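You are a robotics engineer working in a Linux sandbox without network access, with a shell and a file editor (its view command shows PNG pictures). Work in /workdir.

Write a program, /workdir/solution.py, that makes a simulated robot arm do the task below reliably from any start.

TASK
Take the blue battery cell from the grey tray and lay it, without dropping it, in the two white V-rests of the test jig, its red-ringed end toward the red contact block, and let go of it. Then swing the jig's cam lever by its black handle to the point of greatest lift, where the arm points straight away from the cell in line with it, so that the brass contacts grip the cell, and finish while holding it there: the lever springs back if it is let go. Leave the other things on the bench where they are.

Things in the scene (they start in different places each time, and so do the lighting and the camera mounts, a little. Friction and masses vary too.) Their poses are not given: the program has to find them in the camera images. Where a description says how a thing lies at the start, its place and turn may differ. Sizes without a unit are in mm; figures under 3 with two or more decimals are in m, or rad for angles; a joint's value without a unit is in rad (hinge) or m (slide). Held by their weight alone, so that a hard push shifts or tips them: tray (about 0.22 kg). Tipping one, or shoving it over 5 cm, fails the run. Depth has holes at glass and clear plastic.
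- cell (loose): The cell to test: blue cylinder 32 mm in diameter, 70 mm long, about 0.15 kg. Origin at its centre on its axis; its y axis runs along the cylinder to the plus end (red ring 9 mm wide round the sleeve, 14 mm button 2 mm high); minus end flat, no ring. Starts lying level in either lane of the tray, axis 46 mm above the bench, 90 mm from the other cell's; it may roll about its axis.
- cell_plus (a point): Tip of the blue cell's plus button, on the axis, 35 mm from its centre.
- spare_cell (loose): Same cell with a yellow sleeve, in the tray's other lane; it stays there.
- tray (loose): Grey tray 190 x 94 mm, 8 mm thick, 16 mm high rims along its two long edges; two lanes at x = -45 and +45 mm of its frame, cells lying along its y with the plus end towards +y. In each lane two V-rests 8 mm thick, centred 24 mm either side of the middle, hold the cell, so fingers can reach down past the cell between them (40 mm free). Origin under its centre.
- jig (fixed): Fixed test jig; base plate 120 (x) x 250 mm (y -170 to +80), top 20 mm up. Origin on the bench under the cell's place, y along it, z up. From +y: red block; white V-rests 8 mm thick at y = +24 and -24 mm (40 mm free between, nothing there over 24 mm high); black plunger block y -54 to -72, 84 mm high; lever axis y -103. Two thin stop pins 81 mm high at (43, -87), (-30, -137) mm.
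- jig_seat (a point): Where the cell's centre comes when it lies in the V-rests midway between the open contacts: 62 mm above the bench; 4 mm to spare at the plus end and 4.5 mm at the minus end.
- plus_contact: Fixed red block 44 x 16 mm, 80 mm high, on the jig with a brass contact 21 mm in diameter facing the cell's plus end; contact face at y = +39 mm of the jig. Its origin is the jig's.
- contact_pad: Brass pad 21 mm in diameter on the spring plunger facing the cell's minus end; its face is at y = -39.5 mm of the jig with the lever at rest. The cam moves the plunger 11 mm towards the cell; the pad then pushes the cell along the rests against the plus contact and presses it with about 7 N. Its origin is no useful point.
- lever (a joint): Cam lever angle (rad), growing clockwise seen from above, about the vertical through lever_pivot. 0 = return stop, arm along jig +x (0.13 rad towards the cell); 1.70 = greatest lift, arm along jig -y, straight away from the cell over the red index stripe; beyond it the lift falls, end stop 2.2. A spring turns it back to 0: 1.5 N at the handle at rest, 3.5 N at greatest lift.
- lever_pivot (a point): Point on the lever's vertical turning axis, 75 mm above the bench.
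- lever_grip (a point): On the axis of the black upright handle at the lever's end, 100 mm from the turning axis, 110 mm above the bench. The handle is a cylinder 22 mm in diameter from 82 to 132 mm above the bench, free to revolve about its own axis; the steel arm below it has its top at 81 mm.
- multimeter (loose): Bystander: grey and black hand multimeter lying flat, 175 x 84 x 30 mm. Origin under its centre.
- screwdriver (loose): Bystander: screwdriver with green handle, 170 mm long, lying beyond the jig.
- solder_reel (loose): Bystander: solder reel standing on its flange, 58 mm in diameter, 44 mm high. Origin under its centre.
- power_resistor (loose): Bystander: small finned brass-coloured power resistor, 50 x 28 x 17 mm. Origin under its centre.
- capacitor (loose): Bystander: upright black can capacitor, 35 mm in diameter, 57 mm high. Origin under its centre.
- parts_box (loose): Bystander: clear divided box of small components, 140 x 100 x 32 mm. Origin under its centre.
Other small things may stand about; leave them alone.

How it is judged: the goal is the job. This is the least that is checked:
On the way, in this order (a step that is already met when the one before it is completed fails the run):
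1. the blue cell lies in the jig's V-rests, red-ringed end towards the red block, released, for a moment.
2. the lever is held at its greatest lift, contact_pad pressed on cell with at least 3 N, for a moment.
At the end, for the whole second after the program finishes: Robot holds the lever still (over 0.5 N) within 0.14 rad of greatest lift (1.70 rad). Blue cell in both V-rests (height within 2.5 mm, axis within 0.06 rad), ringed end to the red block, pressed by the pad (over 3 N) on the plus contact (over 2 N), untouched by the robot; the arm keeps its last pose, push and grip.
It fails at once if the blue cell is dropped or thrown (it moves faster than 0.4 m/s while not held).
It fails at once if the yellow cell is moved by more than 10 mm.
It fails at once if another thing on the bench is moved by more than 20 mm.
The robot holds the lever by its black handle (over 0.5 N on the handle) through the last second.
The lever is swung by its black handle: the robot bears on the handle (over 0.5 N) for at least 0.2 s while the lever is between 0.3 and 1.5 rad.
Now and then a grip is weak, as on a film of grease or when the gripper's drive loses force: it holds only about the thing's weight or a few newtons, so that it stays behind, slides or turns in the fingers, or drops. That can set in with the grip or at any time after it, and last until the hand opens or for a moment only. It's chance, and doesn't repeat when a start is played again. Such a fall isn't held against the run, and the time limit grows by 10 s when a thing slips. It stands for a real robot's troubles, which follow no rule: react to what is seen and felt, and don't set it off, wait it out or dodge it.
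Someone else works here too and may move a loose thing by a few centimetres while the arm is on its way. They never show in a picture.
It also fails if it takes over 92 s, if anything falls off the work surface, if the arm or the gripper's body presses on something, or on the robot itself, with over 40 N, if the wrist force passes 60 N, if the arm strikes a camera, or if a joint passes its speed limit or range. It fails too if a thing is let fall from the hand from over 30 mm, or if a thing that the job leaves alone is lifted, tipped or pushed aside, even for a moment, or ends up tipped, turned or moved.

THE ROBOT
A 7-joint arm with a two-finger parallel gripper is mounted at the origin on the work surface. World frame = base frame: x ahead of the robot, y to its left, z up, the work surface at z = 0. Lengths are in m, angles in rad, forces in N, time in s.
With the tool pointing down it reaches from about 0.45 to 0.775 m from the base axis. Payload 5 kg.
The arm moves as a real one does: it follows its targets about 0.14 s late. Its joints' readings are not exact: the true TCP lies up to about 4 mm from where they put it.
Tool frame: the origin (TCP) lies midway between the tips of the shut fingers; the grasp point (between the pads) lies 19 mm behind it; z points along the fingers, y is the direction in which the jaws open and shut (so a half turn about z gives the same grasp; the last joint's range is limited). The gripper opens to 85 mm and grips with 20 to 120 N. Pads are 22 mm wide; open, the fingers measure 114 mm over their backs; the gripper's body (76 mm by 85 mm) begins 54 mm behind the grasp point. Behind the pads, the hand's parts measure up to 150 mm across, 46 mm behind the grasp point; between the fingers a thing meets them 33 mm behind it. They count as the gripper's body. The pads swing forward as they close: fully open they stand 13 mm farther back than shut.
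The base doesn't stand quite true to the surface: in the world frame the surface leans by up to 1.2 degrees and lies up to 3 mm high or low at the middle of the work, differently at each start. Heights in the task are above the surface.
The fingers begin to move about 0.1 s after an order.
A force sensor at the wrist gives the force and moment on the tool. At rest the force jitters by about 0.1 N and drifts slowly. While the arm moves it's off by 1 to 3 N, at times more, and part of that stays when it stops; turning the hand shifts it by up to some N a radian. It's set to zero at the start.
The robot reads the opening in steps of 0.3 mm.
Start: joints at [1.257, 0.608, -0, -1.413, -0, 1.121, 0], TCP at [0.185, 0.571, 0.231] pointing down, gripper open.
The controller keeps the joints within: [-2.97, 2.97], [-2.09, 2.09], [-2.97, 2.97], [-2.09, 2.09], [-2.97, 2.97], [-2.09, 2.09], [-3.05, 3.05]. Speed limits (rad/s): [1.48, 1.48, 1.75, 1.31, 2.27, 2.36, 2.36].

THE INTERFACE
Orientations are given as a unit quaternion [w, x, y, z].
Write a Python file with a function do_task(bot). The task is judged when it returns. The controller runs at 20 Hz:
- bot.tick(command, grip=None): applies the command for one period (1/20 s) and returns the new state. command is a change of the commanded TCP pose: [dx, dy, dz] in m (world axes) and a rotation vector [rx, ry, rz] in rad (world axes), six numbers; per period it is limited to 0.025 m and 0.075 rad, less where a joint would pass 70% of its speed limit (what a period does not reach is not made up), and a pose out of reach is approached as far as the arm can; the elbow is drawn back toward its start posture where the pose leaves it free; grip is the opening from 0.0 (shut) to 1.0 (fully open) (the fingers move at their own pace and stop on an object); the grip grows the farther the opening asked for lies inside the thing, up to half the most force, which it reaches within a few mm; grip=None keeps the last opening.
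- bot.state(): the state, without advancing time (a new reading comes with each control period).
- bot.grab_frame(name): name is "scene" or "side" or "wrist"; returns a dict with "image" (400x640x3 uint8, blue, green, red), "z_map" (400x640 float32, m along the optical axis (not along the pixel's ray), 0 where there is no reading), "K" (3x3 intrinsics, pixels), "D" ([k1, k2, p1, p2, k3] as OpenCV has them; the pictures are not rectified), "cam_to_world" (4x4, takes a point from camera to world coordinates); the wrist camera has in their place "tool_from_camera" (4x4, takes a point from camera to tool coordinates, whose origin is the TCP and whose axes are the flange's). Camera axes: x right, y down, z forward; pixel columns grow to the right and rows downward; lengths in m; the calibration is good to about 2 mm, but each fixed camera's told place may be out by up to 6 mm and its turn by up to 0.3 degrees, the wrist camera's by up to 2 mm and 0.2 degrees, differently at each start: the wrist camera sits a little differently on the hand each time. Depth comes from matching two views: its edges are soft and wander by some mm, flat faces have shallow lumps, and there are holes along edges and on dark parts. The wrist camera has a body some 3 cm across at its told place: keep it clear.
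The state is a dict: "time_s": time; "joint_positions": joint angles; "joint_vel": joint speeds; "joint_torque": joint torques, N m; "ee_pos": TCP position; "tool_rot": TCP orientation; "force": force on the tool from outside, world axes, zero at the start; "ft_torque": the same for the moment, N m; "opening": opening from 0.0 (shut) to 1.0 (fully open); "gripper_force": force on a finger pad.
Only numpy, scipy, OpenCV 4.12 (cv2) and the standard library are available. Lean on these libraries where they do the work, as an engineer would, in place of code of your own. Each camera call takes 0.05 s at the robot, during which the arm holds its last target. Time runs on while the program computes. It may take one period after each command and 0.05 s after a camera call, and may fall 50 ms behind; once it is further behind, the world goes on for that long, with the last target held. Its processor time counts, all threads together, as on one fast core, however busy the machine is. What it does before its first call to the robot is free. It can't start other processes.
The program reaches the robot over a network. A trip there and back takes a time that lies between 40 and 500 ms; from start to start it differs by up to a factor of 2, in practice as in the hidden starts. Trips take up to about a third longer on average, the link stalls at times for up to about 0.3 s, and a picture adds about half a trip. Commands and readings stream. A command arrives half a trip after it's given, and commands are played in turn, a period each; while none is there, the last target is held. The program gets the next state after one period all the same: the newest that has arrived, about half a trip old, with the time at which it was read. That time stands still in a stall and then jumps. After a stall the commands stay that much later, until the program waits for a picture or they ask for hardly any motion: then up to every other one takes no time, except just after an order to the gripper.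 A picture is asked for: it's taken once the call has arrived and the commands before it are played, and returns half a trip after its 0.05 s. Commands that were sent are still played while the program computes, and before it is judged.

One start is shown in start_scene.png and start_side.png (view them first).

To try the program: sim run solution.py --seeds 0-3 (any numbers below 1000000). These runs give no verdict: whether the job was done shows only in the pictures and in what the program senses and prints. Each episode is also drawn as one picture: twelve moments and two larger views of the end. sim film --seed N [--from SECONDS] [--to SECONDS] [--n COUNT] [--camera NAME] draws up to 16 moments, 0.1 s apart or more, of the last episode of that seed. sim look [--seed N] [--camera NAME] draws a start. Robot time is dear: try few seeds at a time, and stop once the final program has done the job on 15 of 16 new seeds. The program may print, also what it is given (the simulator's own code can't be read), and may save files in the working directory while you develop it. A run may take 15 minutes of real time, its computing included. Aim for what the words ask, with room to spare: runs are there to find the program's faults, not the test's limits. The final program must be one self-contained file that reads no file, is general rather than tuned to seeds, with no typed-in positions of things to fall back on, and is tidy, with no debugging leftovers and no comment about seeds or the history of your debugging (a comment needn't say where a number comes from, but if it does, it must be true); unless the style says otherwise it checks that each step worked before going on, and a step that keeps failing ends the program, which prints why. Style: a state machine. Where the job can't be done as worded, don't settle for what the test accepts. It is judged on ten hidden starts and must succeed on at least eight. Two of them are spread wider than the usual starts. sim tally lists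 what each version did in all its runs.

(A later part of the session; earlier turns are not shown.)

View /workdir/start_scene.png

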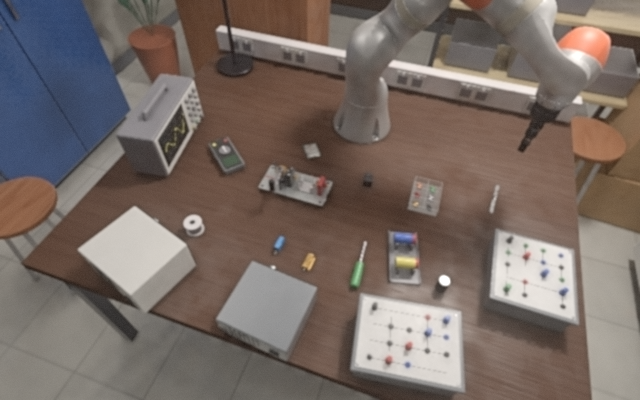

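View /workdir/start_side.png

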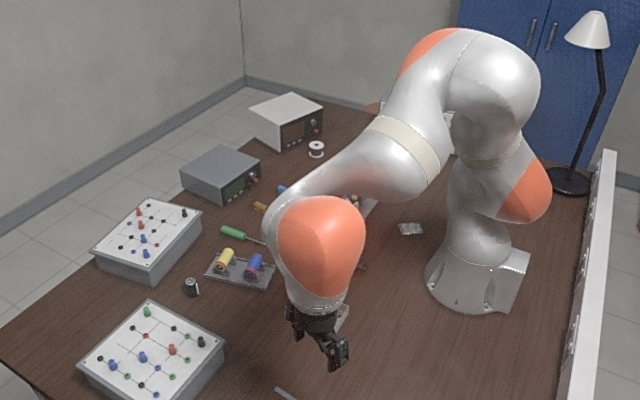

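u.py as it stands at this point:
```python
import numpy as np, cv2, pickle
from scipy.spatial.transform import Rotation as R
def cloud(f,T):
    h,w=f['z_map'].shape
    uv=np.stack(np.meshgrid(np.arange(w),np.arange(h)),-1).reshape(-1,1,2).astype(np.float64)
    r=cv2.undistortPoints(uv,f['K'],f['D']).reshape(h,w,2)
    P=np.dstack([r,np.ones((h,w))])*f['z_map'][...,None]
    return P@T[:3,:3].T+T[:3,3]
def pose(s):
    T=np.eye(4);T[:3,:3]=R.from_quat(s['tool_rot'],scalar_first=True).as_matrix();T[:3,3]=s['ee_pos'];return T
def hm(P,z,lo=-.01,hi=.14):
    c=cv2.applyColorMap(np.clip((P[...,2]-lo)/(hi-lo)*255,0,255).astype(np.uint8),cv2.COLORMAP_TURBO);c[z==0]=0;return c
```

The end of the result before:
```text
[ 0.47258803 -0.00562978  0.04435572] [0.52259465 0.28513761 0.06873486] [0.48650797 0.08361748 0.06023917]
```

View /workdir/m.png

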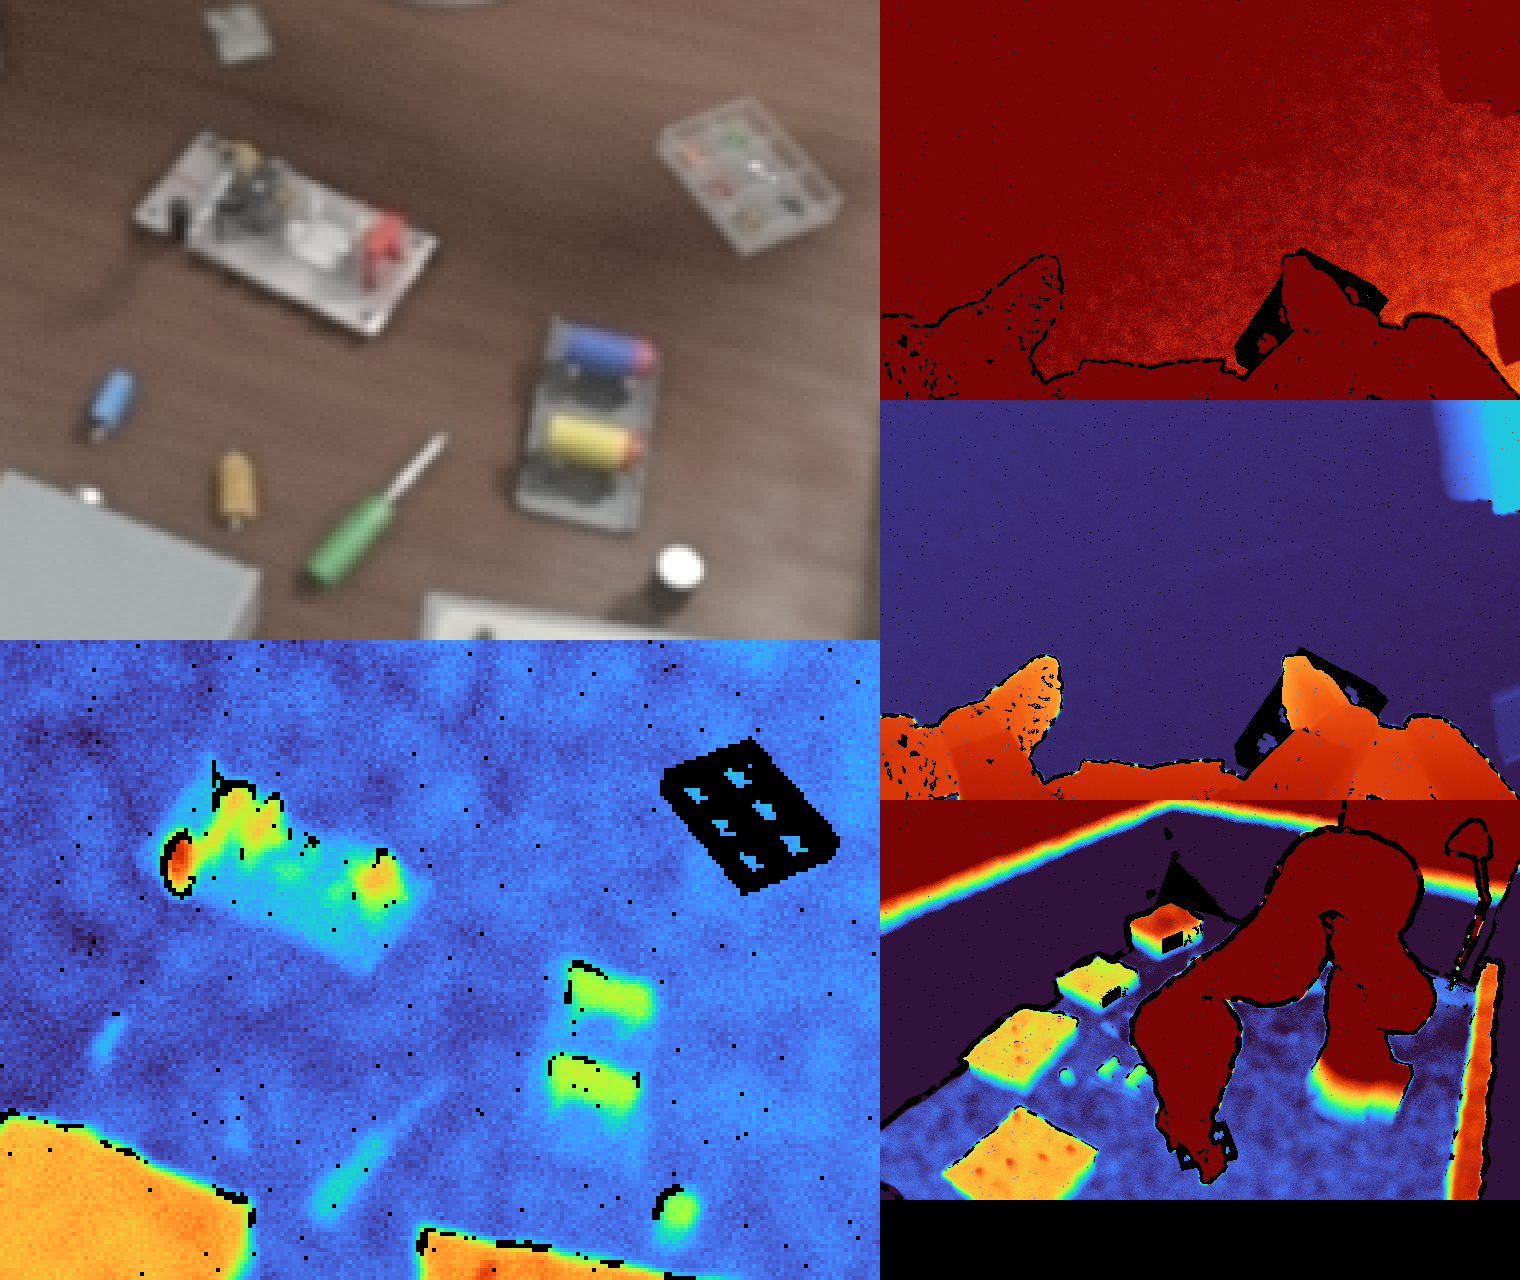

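```bash
cd /workdir; cat > ex1.py <<'E'
import numpy as np, pickle, cv2, time
from scipy.spatial.transform import Rotation as R
def cloud(f,T):
    h,w=f['z_map'].shape
    uv=np.stack(np.meshgrid(np.arange(w),np.arange(h)),-1).reshape(-1,1,2).astype(np.float64)
    r=cv2.undistortPoints(uv,f['K'],f['D']).reshape(h,w,2)
    P=np.dstack([r,np.ones((h,w))])*f['z_map'][...,None]
    return P@T[:3,:3].T+T[:3,3]
def down(y): return R.from_euler('z',y)*R.from_euler('x',np.pi)
def do_task(bot):
    s=bot.state(); log=[]; fr=[]
    st={'p':s['ee_pos'].copy(),'r':R.from_quat(s['tool_rot'],scalar_first=True)}
    def tick(p,r,g=None):
        s=bot.tick(np.r_[p-st['p'],(r*st['r'].inv()).as_rotvec()],g); st['p']=p;st['r']=r
        log.append((p,r.as_quat(),s)); return s
    def move(p,r,v=.3):
        p=np.array(p);p0,r0=st['p'],st['r'];w=(r*r0.inv()).as_rotvec()
        n=int(max(np.linalg.norm(p-p0)/v,np.linalg.norm(w)/1.3,.3)*1.57*20)+1
        for i in range(1,n+1):
            a=.5-.5*np.cos(np.pi*i/n); tick(p0+a*(p-p0),R.from_rotvec(a*w)*r0)
        for i in range(14): s=tick(p,r)
        print(round(s['time_s'],2),'err',(s['ee_pos']-p).round(4),s['force'].round(1),s['joint_positions'].round(2))
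    def snap(n='wrist'):
        f=bot.grab_frame(n); f['s']=bot.state(); f['name']=n; fr.append(f); return f
    f=snap('scene');P=cloud(f,f['cam_to_world']);hsv=cv2.cvtColor(f['image'],cv2.COLOR_BGR2HSV).astype(int)
    rr=np.hypot(P[...,0],P[...,1])
    ws=(f['z_map']>0)&(rr>.35)&(rr<.75)&(P[...,0]>.3)&(abs(P[...,1])<.45)&(P[...,2]>.03)&(P[...,2]<.11)
    def big(m):
        n,l,stt,_=cv2.connectedComponentsWithStats(m.astype(np.uint8)); k=1+np.argmax(stt[1:,4]); return P[l==k]
    B=big(ws&(abs(hsv[...,0]-113)<12)&(hsv[...,1]>90)); c=B.mean(0)
    Rd=big(ws&((hsv[...,0]<5)|(hsv[...,0]>172))&(hsv[...,1]>110)&(np.linalg.norm(P-c,axis=2)>.13)); r=Rd.mean(0)
    print(c,r)
    ax=np.linalg.svd((B-c)[:,:2],full_matrices=False)[2][0]; ax*=np.sign(ax[1]); yaw=np.arctan2(ax[1],ax[0])
    move([c[0],c[1],.22],down(yaw-.2)); snap()
    move([c[0],c[1],.12],down(yaw)); snap()
    move([r[0],r[1]-.08,.22],down(0)); snap()
    move([r[0],r[1]-.06,.22],down(-1.57)); snap()
    move([r[0],r[1]-.05,.16],down(-1.57)); snap()
    move([r[0],r[1]-.12,.18],down(0)); snap()
    move([r[0],r[1]-.10,.18],down(1.57)); snap();snap('scene');snap('side')
    pickle.dump((fr,log),open('d/ex1_%d.pkl'%int(abs(c[0])*1e4),'wb'))
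E
sim run ex1.py --seeds 0,4; ls d pics
```

```text
seed 0: ran (21.73 s, 0.05 s of it while the program computed)
  peaks (forces smoothed over 0.04 s; joint_speed as a share of its limit): {'wrist_N': 2.29, 'joint_speed': 0.54}
  printed:
    [0.518687   0.28368098 0.06324392] [0.48000933 0.08214946 0.08048921]
    3.35 err [-0.  0. -0.] [-0.1  0.1  0.1] [ 0.53  0.6  -0.05 -1.46  0.03  1.08 -0.86]
    5.11 err [-0.  0.  0.] [-0.8 -0.1  0.1] [ 0.49  0.73  0.01 -1.52 -0.01  0.89 -1.03]
    8.16 err [-0.  0. -0.] [ 1.6 -1.5  0. ] [ 0.24  0.39 -0.29 -1.81  0.13  0.96 -0.11]
    11.22 err [-0. -0. -0.] [-0.  -3.7  0. ] [ 0.32  0.39 -0.34 -1.81  0.15  0.96  1.48]
    12.85 err [-0. -0.  0.] [-0.2 -3.5  0.1] [ 0.24  0.48 -0.22 -1.86  0.14  0.82  1.52]
    15.95 err [ 0. -0. -0.] [ 1.7 -1.2 -0.1] [-0.18  0.44  0.12 -1.84 -0.07  0.86 -0.02]
    18.98 err [-0. -0. -0.] [-0.6 -0.  -0.2] [-0.29  0.45  0.31 -1.85 -0.18  0.87 -1.46]
seed 4: stopped at 0.47 s: the program stopped with an error, or used up its computing time (0.47 s)
  peaks (forces smoothed over 0.04 s; joint_speed as a share of its limit): {'wrist_N': 0.02, 'joint_speed': 0.0}
  printed:
    Traceback (most recent call last):
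      File "/workdir/ex1.py", line 31, in do_task
        Rd=big(ws&((hsv[...,0]<5)|(hsv[...,0]>172))&(hsv[...,1]>110)&(np.linalg.norm(P-c,axis=2)>.13)); r=Rd.mean(0)
      File "/workdir/ex1.py", line 29, in big
        n,l,stt,_=cv2.connectedComponentsWithStats(m.astype(np.uint8)); k=1+np.argmax(stt[1:,4]); return P[l==k]
                                                                            ~~~~~~~~~^^^^^^^^^^^
    ValueError: attempt to get argmax of an empty sequence
seed 0 drawn, picture: /workdir/pics/film_3_0.png
2 run
d:
ex0.pkl
ex1_5186.pkl

pics:
film_3_0.png
look_1.png
look_2.png
look_3.png
look_4.png
look_5.png
look_6.png
look_7.png
look_8.png
look_9.png
```

```bash
cd /workdir; python3 -c "
from u import *
fr,log=pickle.load(open('d/ex1_5186.pkl','rb'))
W=[f for f in fr if f['name']=='wrist']
I=[];H=[]
for f in W:
    P=cloud(f,pose(f['s'])@f['tool_from_camera']);I.append(f['image']);H.append(hm(P,f['z_map']))
cv2.imwrite('m.png',np.vstack([np.hstack(I[:3]),np.hstack(H[:3])]))
cv2.imwrite('m2.png',np.vstack([np.hstack([I[k],H[k]]) for k in (3,4,5,6)]))
for p,q,s in log[:70]: print(round(s['time_s'],3),p.round(4),s['ee_pos'].round(4),s['force'].round(1))
I=[cv2.imread(f'pics/look_{i}.png')[150:280,220:470] for i in range(1,9)]
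cv2.imwrite('m3.png',cv2.resize(np.vstack([np.hstack(I[k:k+2]) for k in (0,2,4,6)]),None,fx=3,fy=3))
"
```

View /workdir/m.png

View /workdir/m2.png

View /workdir/m3.png

```text
0.375 [0.1856 0.5704 0.2313] [0.1852 0.5707 0.2313] [-0.  -0.1  0.2]
0.425 [0.1867 0.5694 0.2313] [0.1852 0.5707 0.2313] [-0.1  0.   0. ]
0.475 [0.1885 0.5678 0.2312] [0.1852 0.5707 0.2313] [ 0.  -0.1 -0.3]
0.533 [0.1911 0.5656 0.2311] [0.1852 0.5707 0.2313] [-0.1  0.2  0.1]
0.6 [0.1944 0.5628 0.231 ] [0.1852 0.5707 0.2313] [-0.  -0.1  0.1]
0.633 [0.1984 0.5593 0.2309] [0.1852 0.5707 0.2313] [-0.   0.  -0.1]
0.683 [0.2031 0.5553 0.2307] [0.1853 0.5706 0.2313] [-0.3  0.   0.2]
0.717 [0.2085 0.5507 0.2305] [0.1854 0.5705 0.2313] [-0.4  0.3  0. ]
0.8 [0.2145 0.5455 0.2303] [0.1866 0.5694 0.2313] [-0.9  0.8  0.1]
0.85 [0.2211 0.5398 0.2301] [0.1881 0.5682 0.2312] [-0.3  0.1  0.2]
0.875 [0.2283 0.5336 0.2299] [0.189  0.5674 0.2312] [-0.6  0.6 -0.1]
0.925 [0.236  0.527  0.2296] [0.1914 0.5653 0.2311] [-0.7  0.5 -0.5]
0.958 [0.2443 0.5198 0.2293] [0.1934 0.5636 0.231 ] [-1.2  0.4  0.2]
1.008 [0.253  0.5123 0.229 ] [0.1969 0.5606 0.2309] [-0.4  0.8 -0.4]
1.108 [0.2622 0.5044 0.2287] [0.2062 0.5527 0.2306] [-0.5  0.8 -0.3]
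1.15 [0.2718 0.4962 0.2284] [0.2108 0.5488 0.2304] [-0.4  0.6 -0.2]
1.2 [0.2818 0.4876 0.228 ] [0.217  0.5435 0.2302] [-0.1  1.2 -0.4]
1.25 [0.292  0.4788 0.2277] [0.2237 0.5377 0.23  ] [-0.9  0.5 -0. ]
1.283 [0.3025 0.4697 0.2273] [0.2285 0.5336 0.2299] [-1.1  0.5  0.2]
1.333 [0.3133 0.4605 0.227 ] [0.2362 0.5271 0.2296] [-1.3  0.7 -0.2]
1.375 [0.3242 0.4511 0.2266] [0.2431 0.5212 0.2294] [-0.5  1.2 -0.7]
1.425 [0.3353 0.4416 0.2262] [0.2517 0.5139 0.2291] [-0.4  0.4 -0.9]
1.492 [0.3464 0.432  0.2259] [0.2639 0.5034 0.2287] [-0.2  0.7 -0. ]
1.517 [0.3575 0.4224 0.2255] [0.2686 0.4994 0.2285] [-0.2  1.  -0.1]
1.567 [0.3686 0.4128 0.2251] [0.2784 0.491  0.2282] [-0.9  0.4 -0.1]
1.658 [0.3797 0.4033 0.2247] [0.2971 0.475  0.2275] [-0.   0.4  0.4]
1.675 [0.3906 0.3939 0.2243] [0.3006 0.4719 0.2274] [-0.6 -0.1 -0.1]
1.717 [0.4013 0.3847 0.224 ] [0.3095 0.4643 0.2271] [ 0.1  1.2 -0.1]
1.767 [0.4119 0.3756 0.2236] [0.3203 0.4551 0.2268] [-0.5  1.2 -0.6]
1.817 [0.4221 0.3668 0.2233] [0.3312 0.4457 0.2264] [-0.4  0.4 -0.6]
1.892 [0.4321 0.3582 0.2229] [0.3478 0.4315 0.2258] [0.6 0.3 0.2]
1.958 [0.4417 0.35   0.2226] [0.3624 0.4189 0.2253] [ 3.  -2.6 -0.3]
2.008 [0.4509 0.3421 0.2223] [0.3713 0.411  0.225 ] [ 0.1 -0.2  0. ]
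2.058 [0.4596 0.3345 0.222 ] [0.3799 0.4036 0.2247] [-0.9  0.9  0.1]
2.075 [0.4679 0.3274 0.2217] [0.383  0.4009 0.2246] [-0.9  0.7 -0.3]
2.117 [0.4756 0.3208 0.2215] [0.391  0.394  0.2243] [-1.1  0.4  0.5]
2.192 [0.4828 0.3146 0.2212] [0.4062 0.381  0.2238] [-0.7  0.1 -0.3]
2.25 [0.4894 0.3089 0.221 ] [0.4181 0.3708 0.2234] [0.1 0.  0.5]
2.3 [0.4954 0.3037 0.2208] [0.428  0.3623 0.2231] [-0.1  0.7  0.4]
2.333 [0.5008 0.2991 0.2206] [0.4345 0.3567 0.2229] [ 0.4  0.9 -0.1]
2.383 [0.5055 0.2951 0.2204] [0.4438 0.3486 0.2226] [-0.3 -0.5 -0.6]
2.45 [0.5095 0.2916 0.2203] [0.4557 0.3383 0.2222] [-0.   0.5 -0.3]
2.475 [0.5128 0.2888 0.2202] [0.46   0.3346 0.222 ] [-0.2 -0.  -0.3]
2.517 [0.5153 0.2866 0.2201] [0.4668 0.3287 0.2218] [-0.2 -0.4 -0.2]
2.6 [0.5172 0.285  0.2201] [0.4794 0.3178 0.2214] [-0.  -0.7 -0.1]
2.633 [0.5183 0.284  0.22  ] [0.484  0.3138 0.2212] [ 0.1 -0.3  0. ]
2.675 [0.5187 0.2837 0.22  ] [0.4894 0.3092 0.221 ] [ 0.4  0.  -0.4]
2.733 [0.5187 0.2837 0.22  ] [0.4962 0.3033 0.2208] [ 0.6  0.  -0.8]
2.783 [0.5187 0.2837 0.22  ] [0.5013 0.2988 0.2206] [ 1.1 -0.2 -1.1]
2.842 [0.5187 0.2837 0.22  ] [0.5064 0.2943 0.2204] [ 0.4 -0.5 -0.1]
2.892 [0.5187 0.2837 0.22  ] [0.5101 0.2911 0.2203] [ 0.4 -1.   0.1]
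2.942 [0.5187 0.2837 0.22  ] [0.5131 0.2885 0.2202] [ 1.  -0.  -0.1]
2.95 [0.5187 0.2837 0.22  ] [0.5135 0.2882 0.2202] [ 0.6 -0.3  0.2]
3.0 [0.5187 0.2837 0.22  ] [0.5156 0.2863 0.2201] [ 0.2 -1.1 -0. ]
3.1 [0.5187 0.2837 0.22  ] [0.5179 0.2844 0.22  ] [ 0.4  0.2 -0.1]
3.117 [0.5187 0.2837 0.22  ] [0.518  0.2842 0.22  ] [ 0.4 -0.2 -0.4]
3.167 [0.5187 0.2837 0.22  ] [0.5184 0.2839 0.22  ] [-0.3  0.1 -0.5]
3.242 [0.5187 0.2837 0.22  ] [0.5186 0.2838 0.22  ] [-0.2  0.1 -0.2]
3.275 [0.5187 0.2837 0.22  ] [0.5186 0.2837 0.22  ] [-0.1  0.2 -0.3]
3.3 [0.5187 0.2837 0.22  ] [0.5186 0.2837 0.22  ] [-0.1  0.1 -0.2]
3.35 [0.5187 0.2837 0.22  ] [0.5187 0.2837 0.22  ] [-0.1  0.1  0.1]
3.9 [0.5187 0.2837 0.218 ] [0.5187 0.2837 0.22  ] [-0.1 -0.1 -0.2]
3.958 [0.5187 0.2837 0.2121] [0.5187 0.2836 0.22  ] [-0.  -0.1 -0. ]
4.017 [0.5187 0.2837 0.2027] [0.5187 0.2837 0.22  ] [-0.5  0.2 -0.2]
4.067 [0.5187 0.2837 0.1908] [0.5187 0.2837 0.22  ] [-0.2  0.3  0.3]
4.092 [0.5187 0.2837 0.1771] [0.5187 0.2837 0.22  ] [-0.2  0.3 -0.1]
4.142 [0.5187 0.2837 0.1629] [0.5187 0.2837 0.22  ] [-0.4 -0.  -0.2]
4.2 [0.5187 0.2837 0.1492] [0.5187 0.2837 0.2198] [-0.2  0.2  0.8]
4.25 [0.5187 0.2837 0.1373] [0.5188 0.2838 0.2186] [-0.  -0.2  1.9]
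4.3 [0.5187 0.2837 0.1279] [0.5188 0.2838 0.2151] [-0.1 -0.1  2.3]
```

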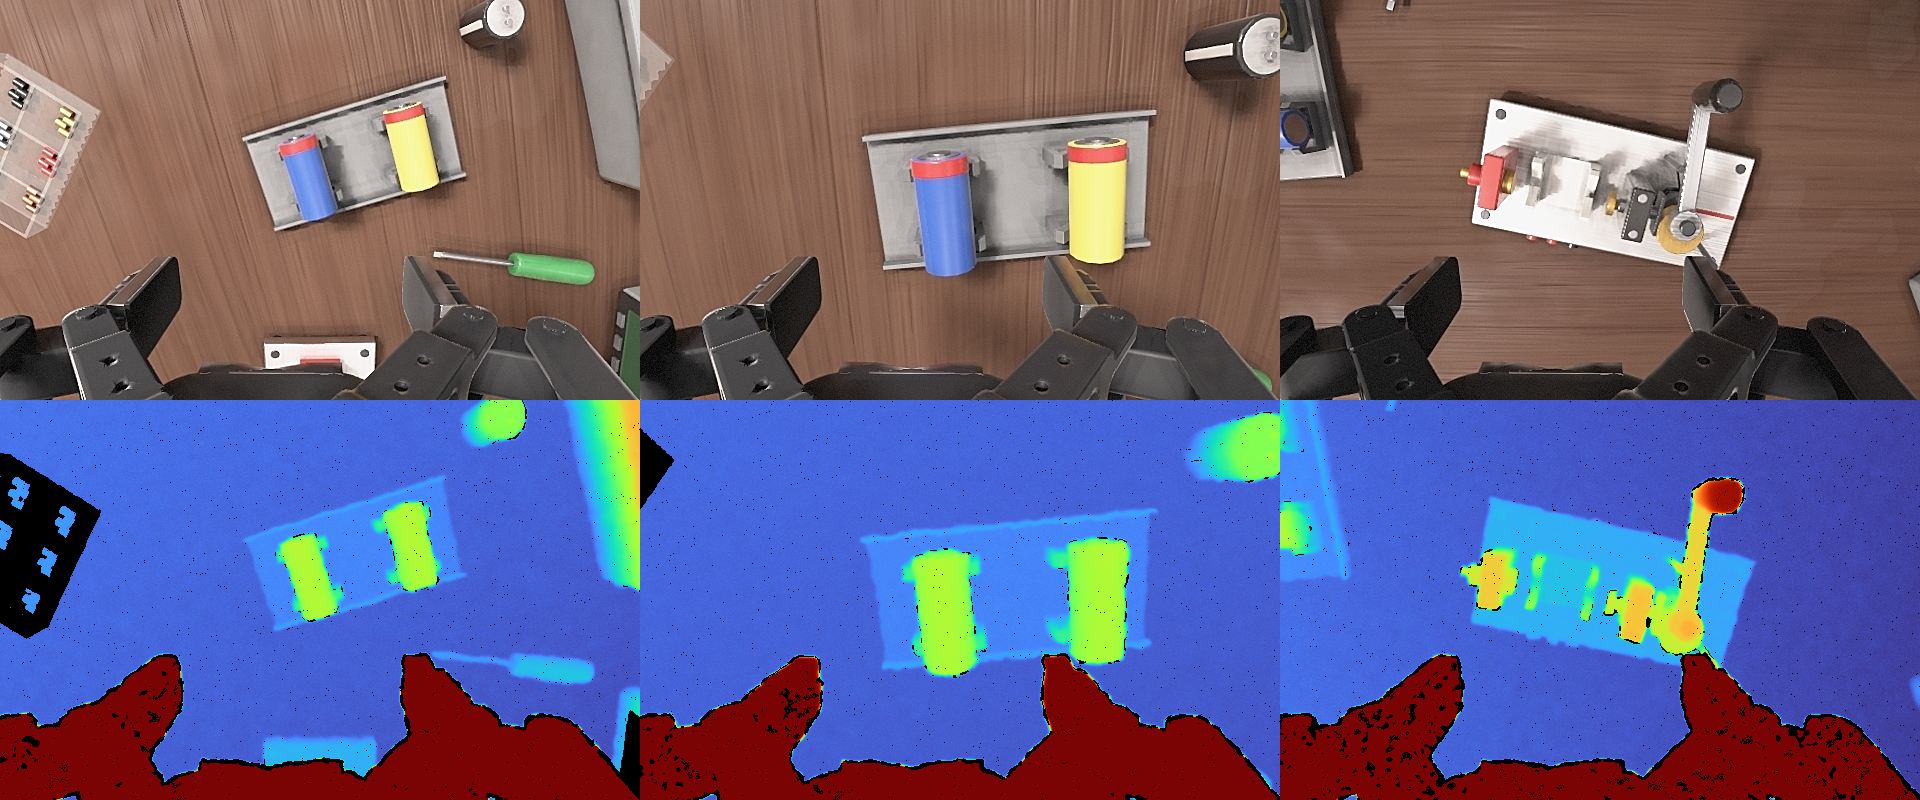

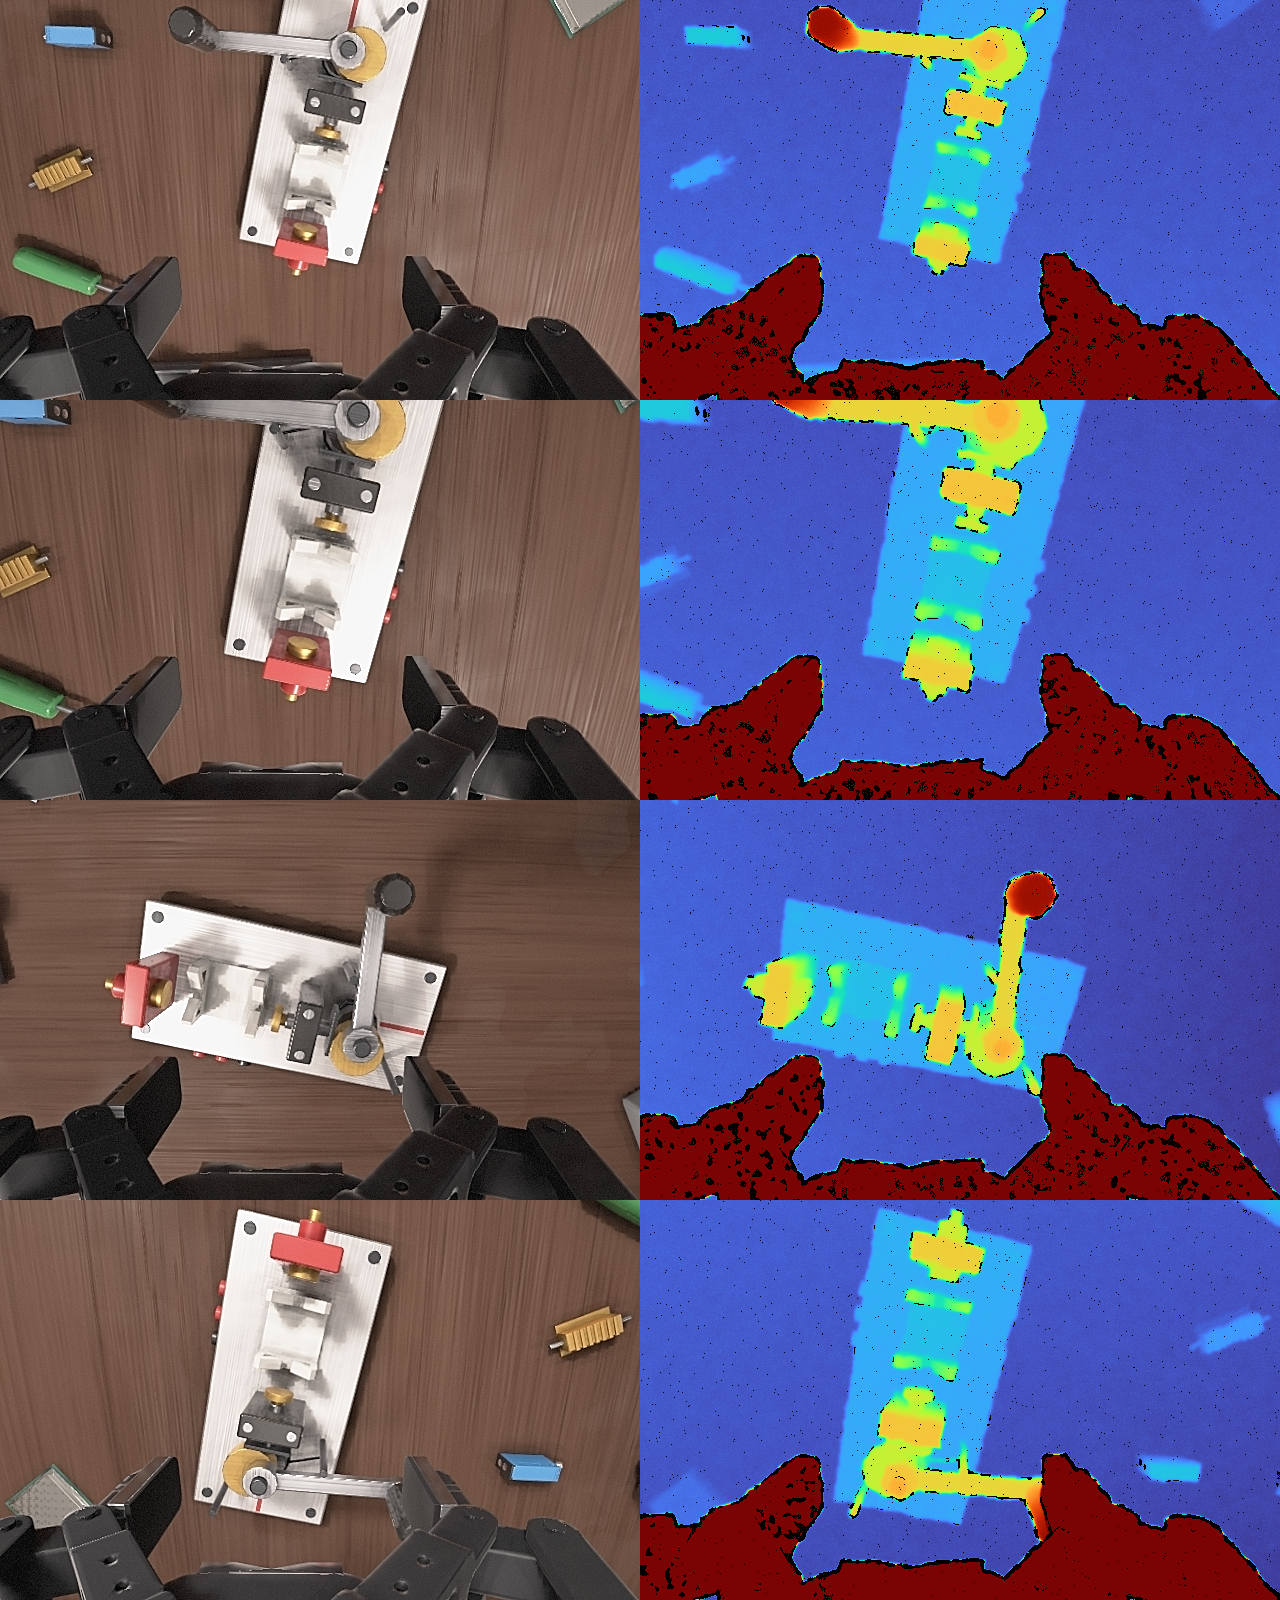

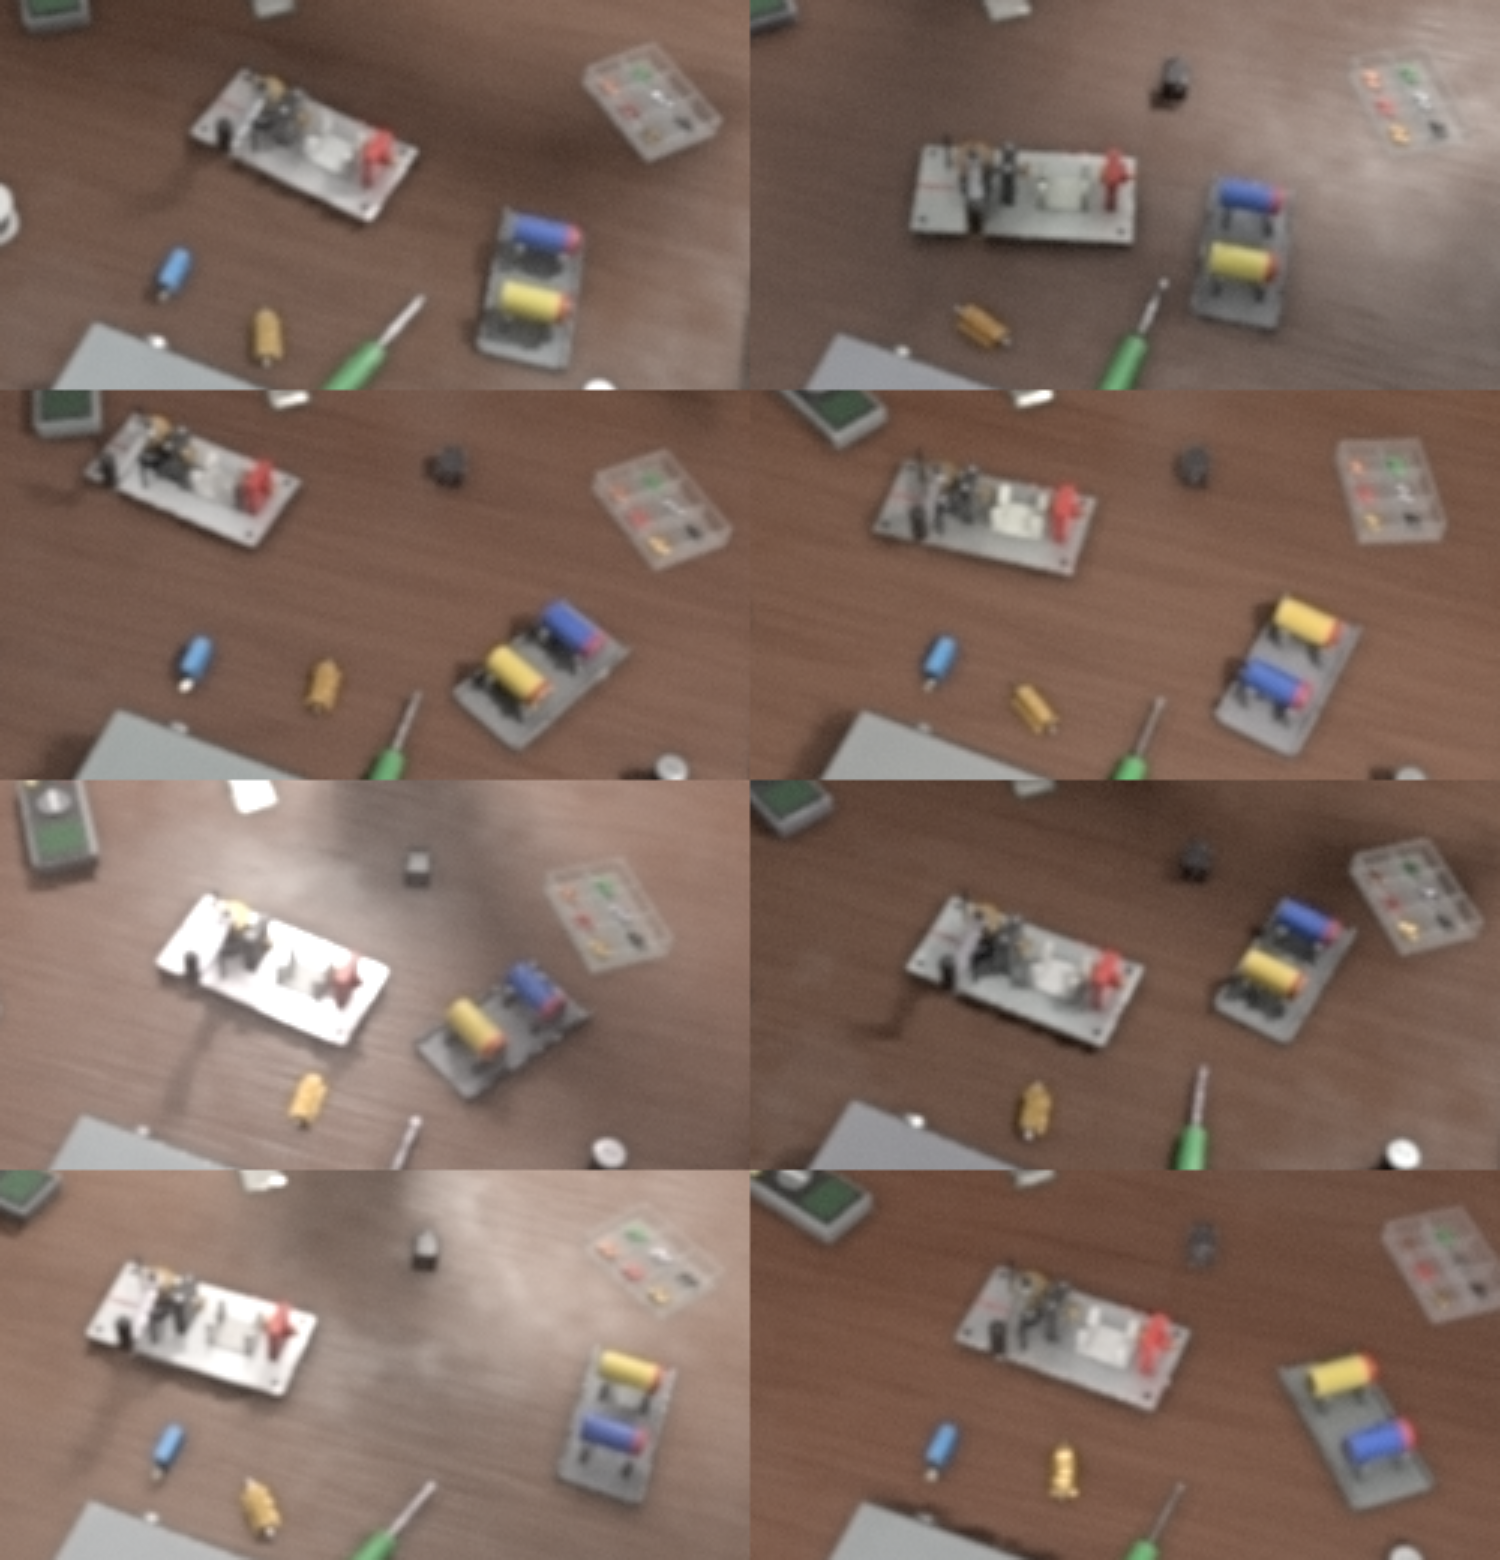

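```bash
cd /workdir; cat > a1.py <<'E'
from u import *
from scipy.optimize import least_squares
fr,log=pickle.load(open('d/ex1_5186.pkl','rb'))
W=[f for f in fr if f['name']=='wrist']
def plane(P):
    P=P[abs(P[:,2])<.03][::7]; A=np.c_[P[:,:2],np.ones(len(P))]; c=np.array([0,0,np.median(P[:,2])])
    for t in (.008,.005,.003,.002):
        m=abs(A@c-P[:,2])<t; c=np.linalg.lstsq(A[m],P[m,2],rcond=None)[0]
    return c,np.std((A@c-P[:,2])[m])
out=[]
for k,f in enumerate(W):
    T=pose(f['s'])@f['tool_from_camera'];P=cloud(f,T);ok=f['z_map']>0
    c,sd=plane(P[ok]); print(k,c,c@[.5,0,1],sd)
    if k<2: continue
    n=np.array([-c[0],-c[1],1]);n/=np.linalg.norm(n)
    yaw=-.215;o=np.array([.4675,.033]);o=np.r_[o,c@np.r_[o,1]]
    x=np.array([np.cos(yaw),np.sin(yaw),0]);x-=n*(x@n);x/=np.linalg.norm(x);Rm=np.c_[x,np.cross(n,x),n]
    Q=(P[ok]-o)@Rm*1000; col=f['image'][ok]; m=Q[:,2]<140;Q=Q[m];col=col[m]
    s=np.argsort(Q[:,2]);Q=Q[s];col=col[s]
    if k in(2,3,6):
        im=np.zeros((480,900,3),np.uint8);im2=im.copy();hc=cv2.applyColorMap(np.clip(Q[:,2]/140*255,0,255).astype(np.uint8)[:,None],cv2.COLORMAP_TURBO)[:,0]
        for q,cc,h in zip(Q,col,hc):
            p=(int((q[1]+190)*3),int((q[0]+70)*2.5)); cv2.circle(im,p,2,cc.tolist(),-1);cv2.circle(im2,p,2,h.tolist(),-1)
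        sd=np.zeros((480,900,3),np.uint8)
        for q,cc in zip(Q,col):
            if abs(q[0])<30: cv2.circle(sd,(int((q[1]+190)*3),int(450-q[2]*3)),1,cc.tolist(),-1)
        for y in range(-180,100,20):
            for i in (im,sd): cv2.line(i,((y+190)*3,0),((y+190)*3,479),(0,255,0),1);cv2.putText(i,str(y),((y+190)*3,12),0,.4,(0,255,255))
        for z in range(0,140,20): cv2.line(sd,(0,450-z*3),(899,450-z*3),(0,128,0),1)
        for z in range(-60,130,20): cv2.line(im,(0,int((z+70)*2.5)),(899,int((z+70)*2.5)),(0,128,0),1)
        out.append(np.hstack([im,sd]))
cv2.imwrite('m.png',np.vstack(out))
cv2.imwrite('m2.png',np.hstack([cv2.resize(W[6]['image'][:340,170:430],None,fx=3.5,fy=3.5,interpolation=cv2.INTER_CUBIC),cv2.resize(W[4]['image'][:340,190:450],None,fx=3.5,fy=3.5,interpolation=cv2.INTER_CUBIC)]))
E
python3 a1.py
```

View /workdir/m.png

View /workdir/m2.png

```text
0 [-0.00443497  0.01106452  0.00677488] 0.00455739745619155 0.0007668698369718281
1 [-0.00406665  0.00978228  0.00631939] 0.004286059420680317 0.0006883507423321655
2 [-0.00143142  0.01515397  0.00538262] 0.004666905614753837 0.0007637142389567667
3 [0.00301653 0.01281296 0.00327342] 0.004781679069343572 0.0007645197102118938
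4 [0.00275813 0.01207829 0.00303666] 0.0044157202297358455 0.000712989185357354
5 [-0.00238302  0.01528972  0.00552089] 0.004329382977296871 0.0007306773374236088
6 [-0.00523672  0.01135981  0.00663249] 0.004014127194394456 0.0007383530958801135
```

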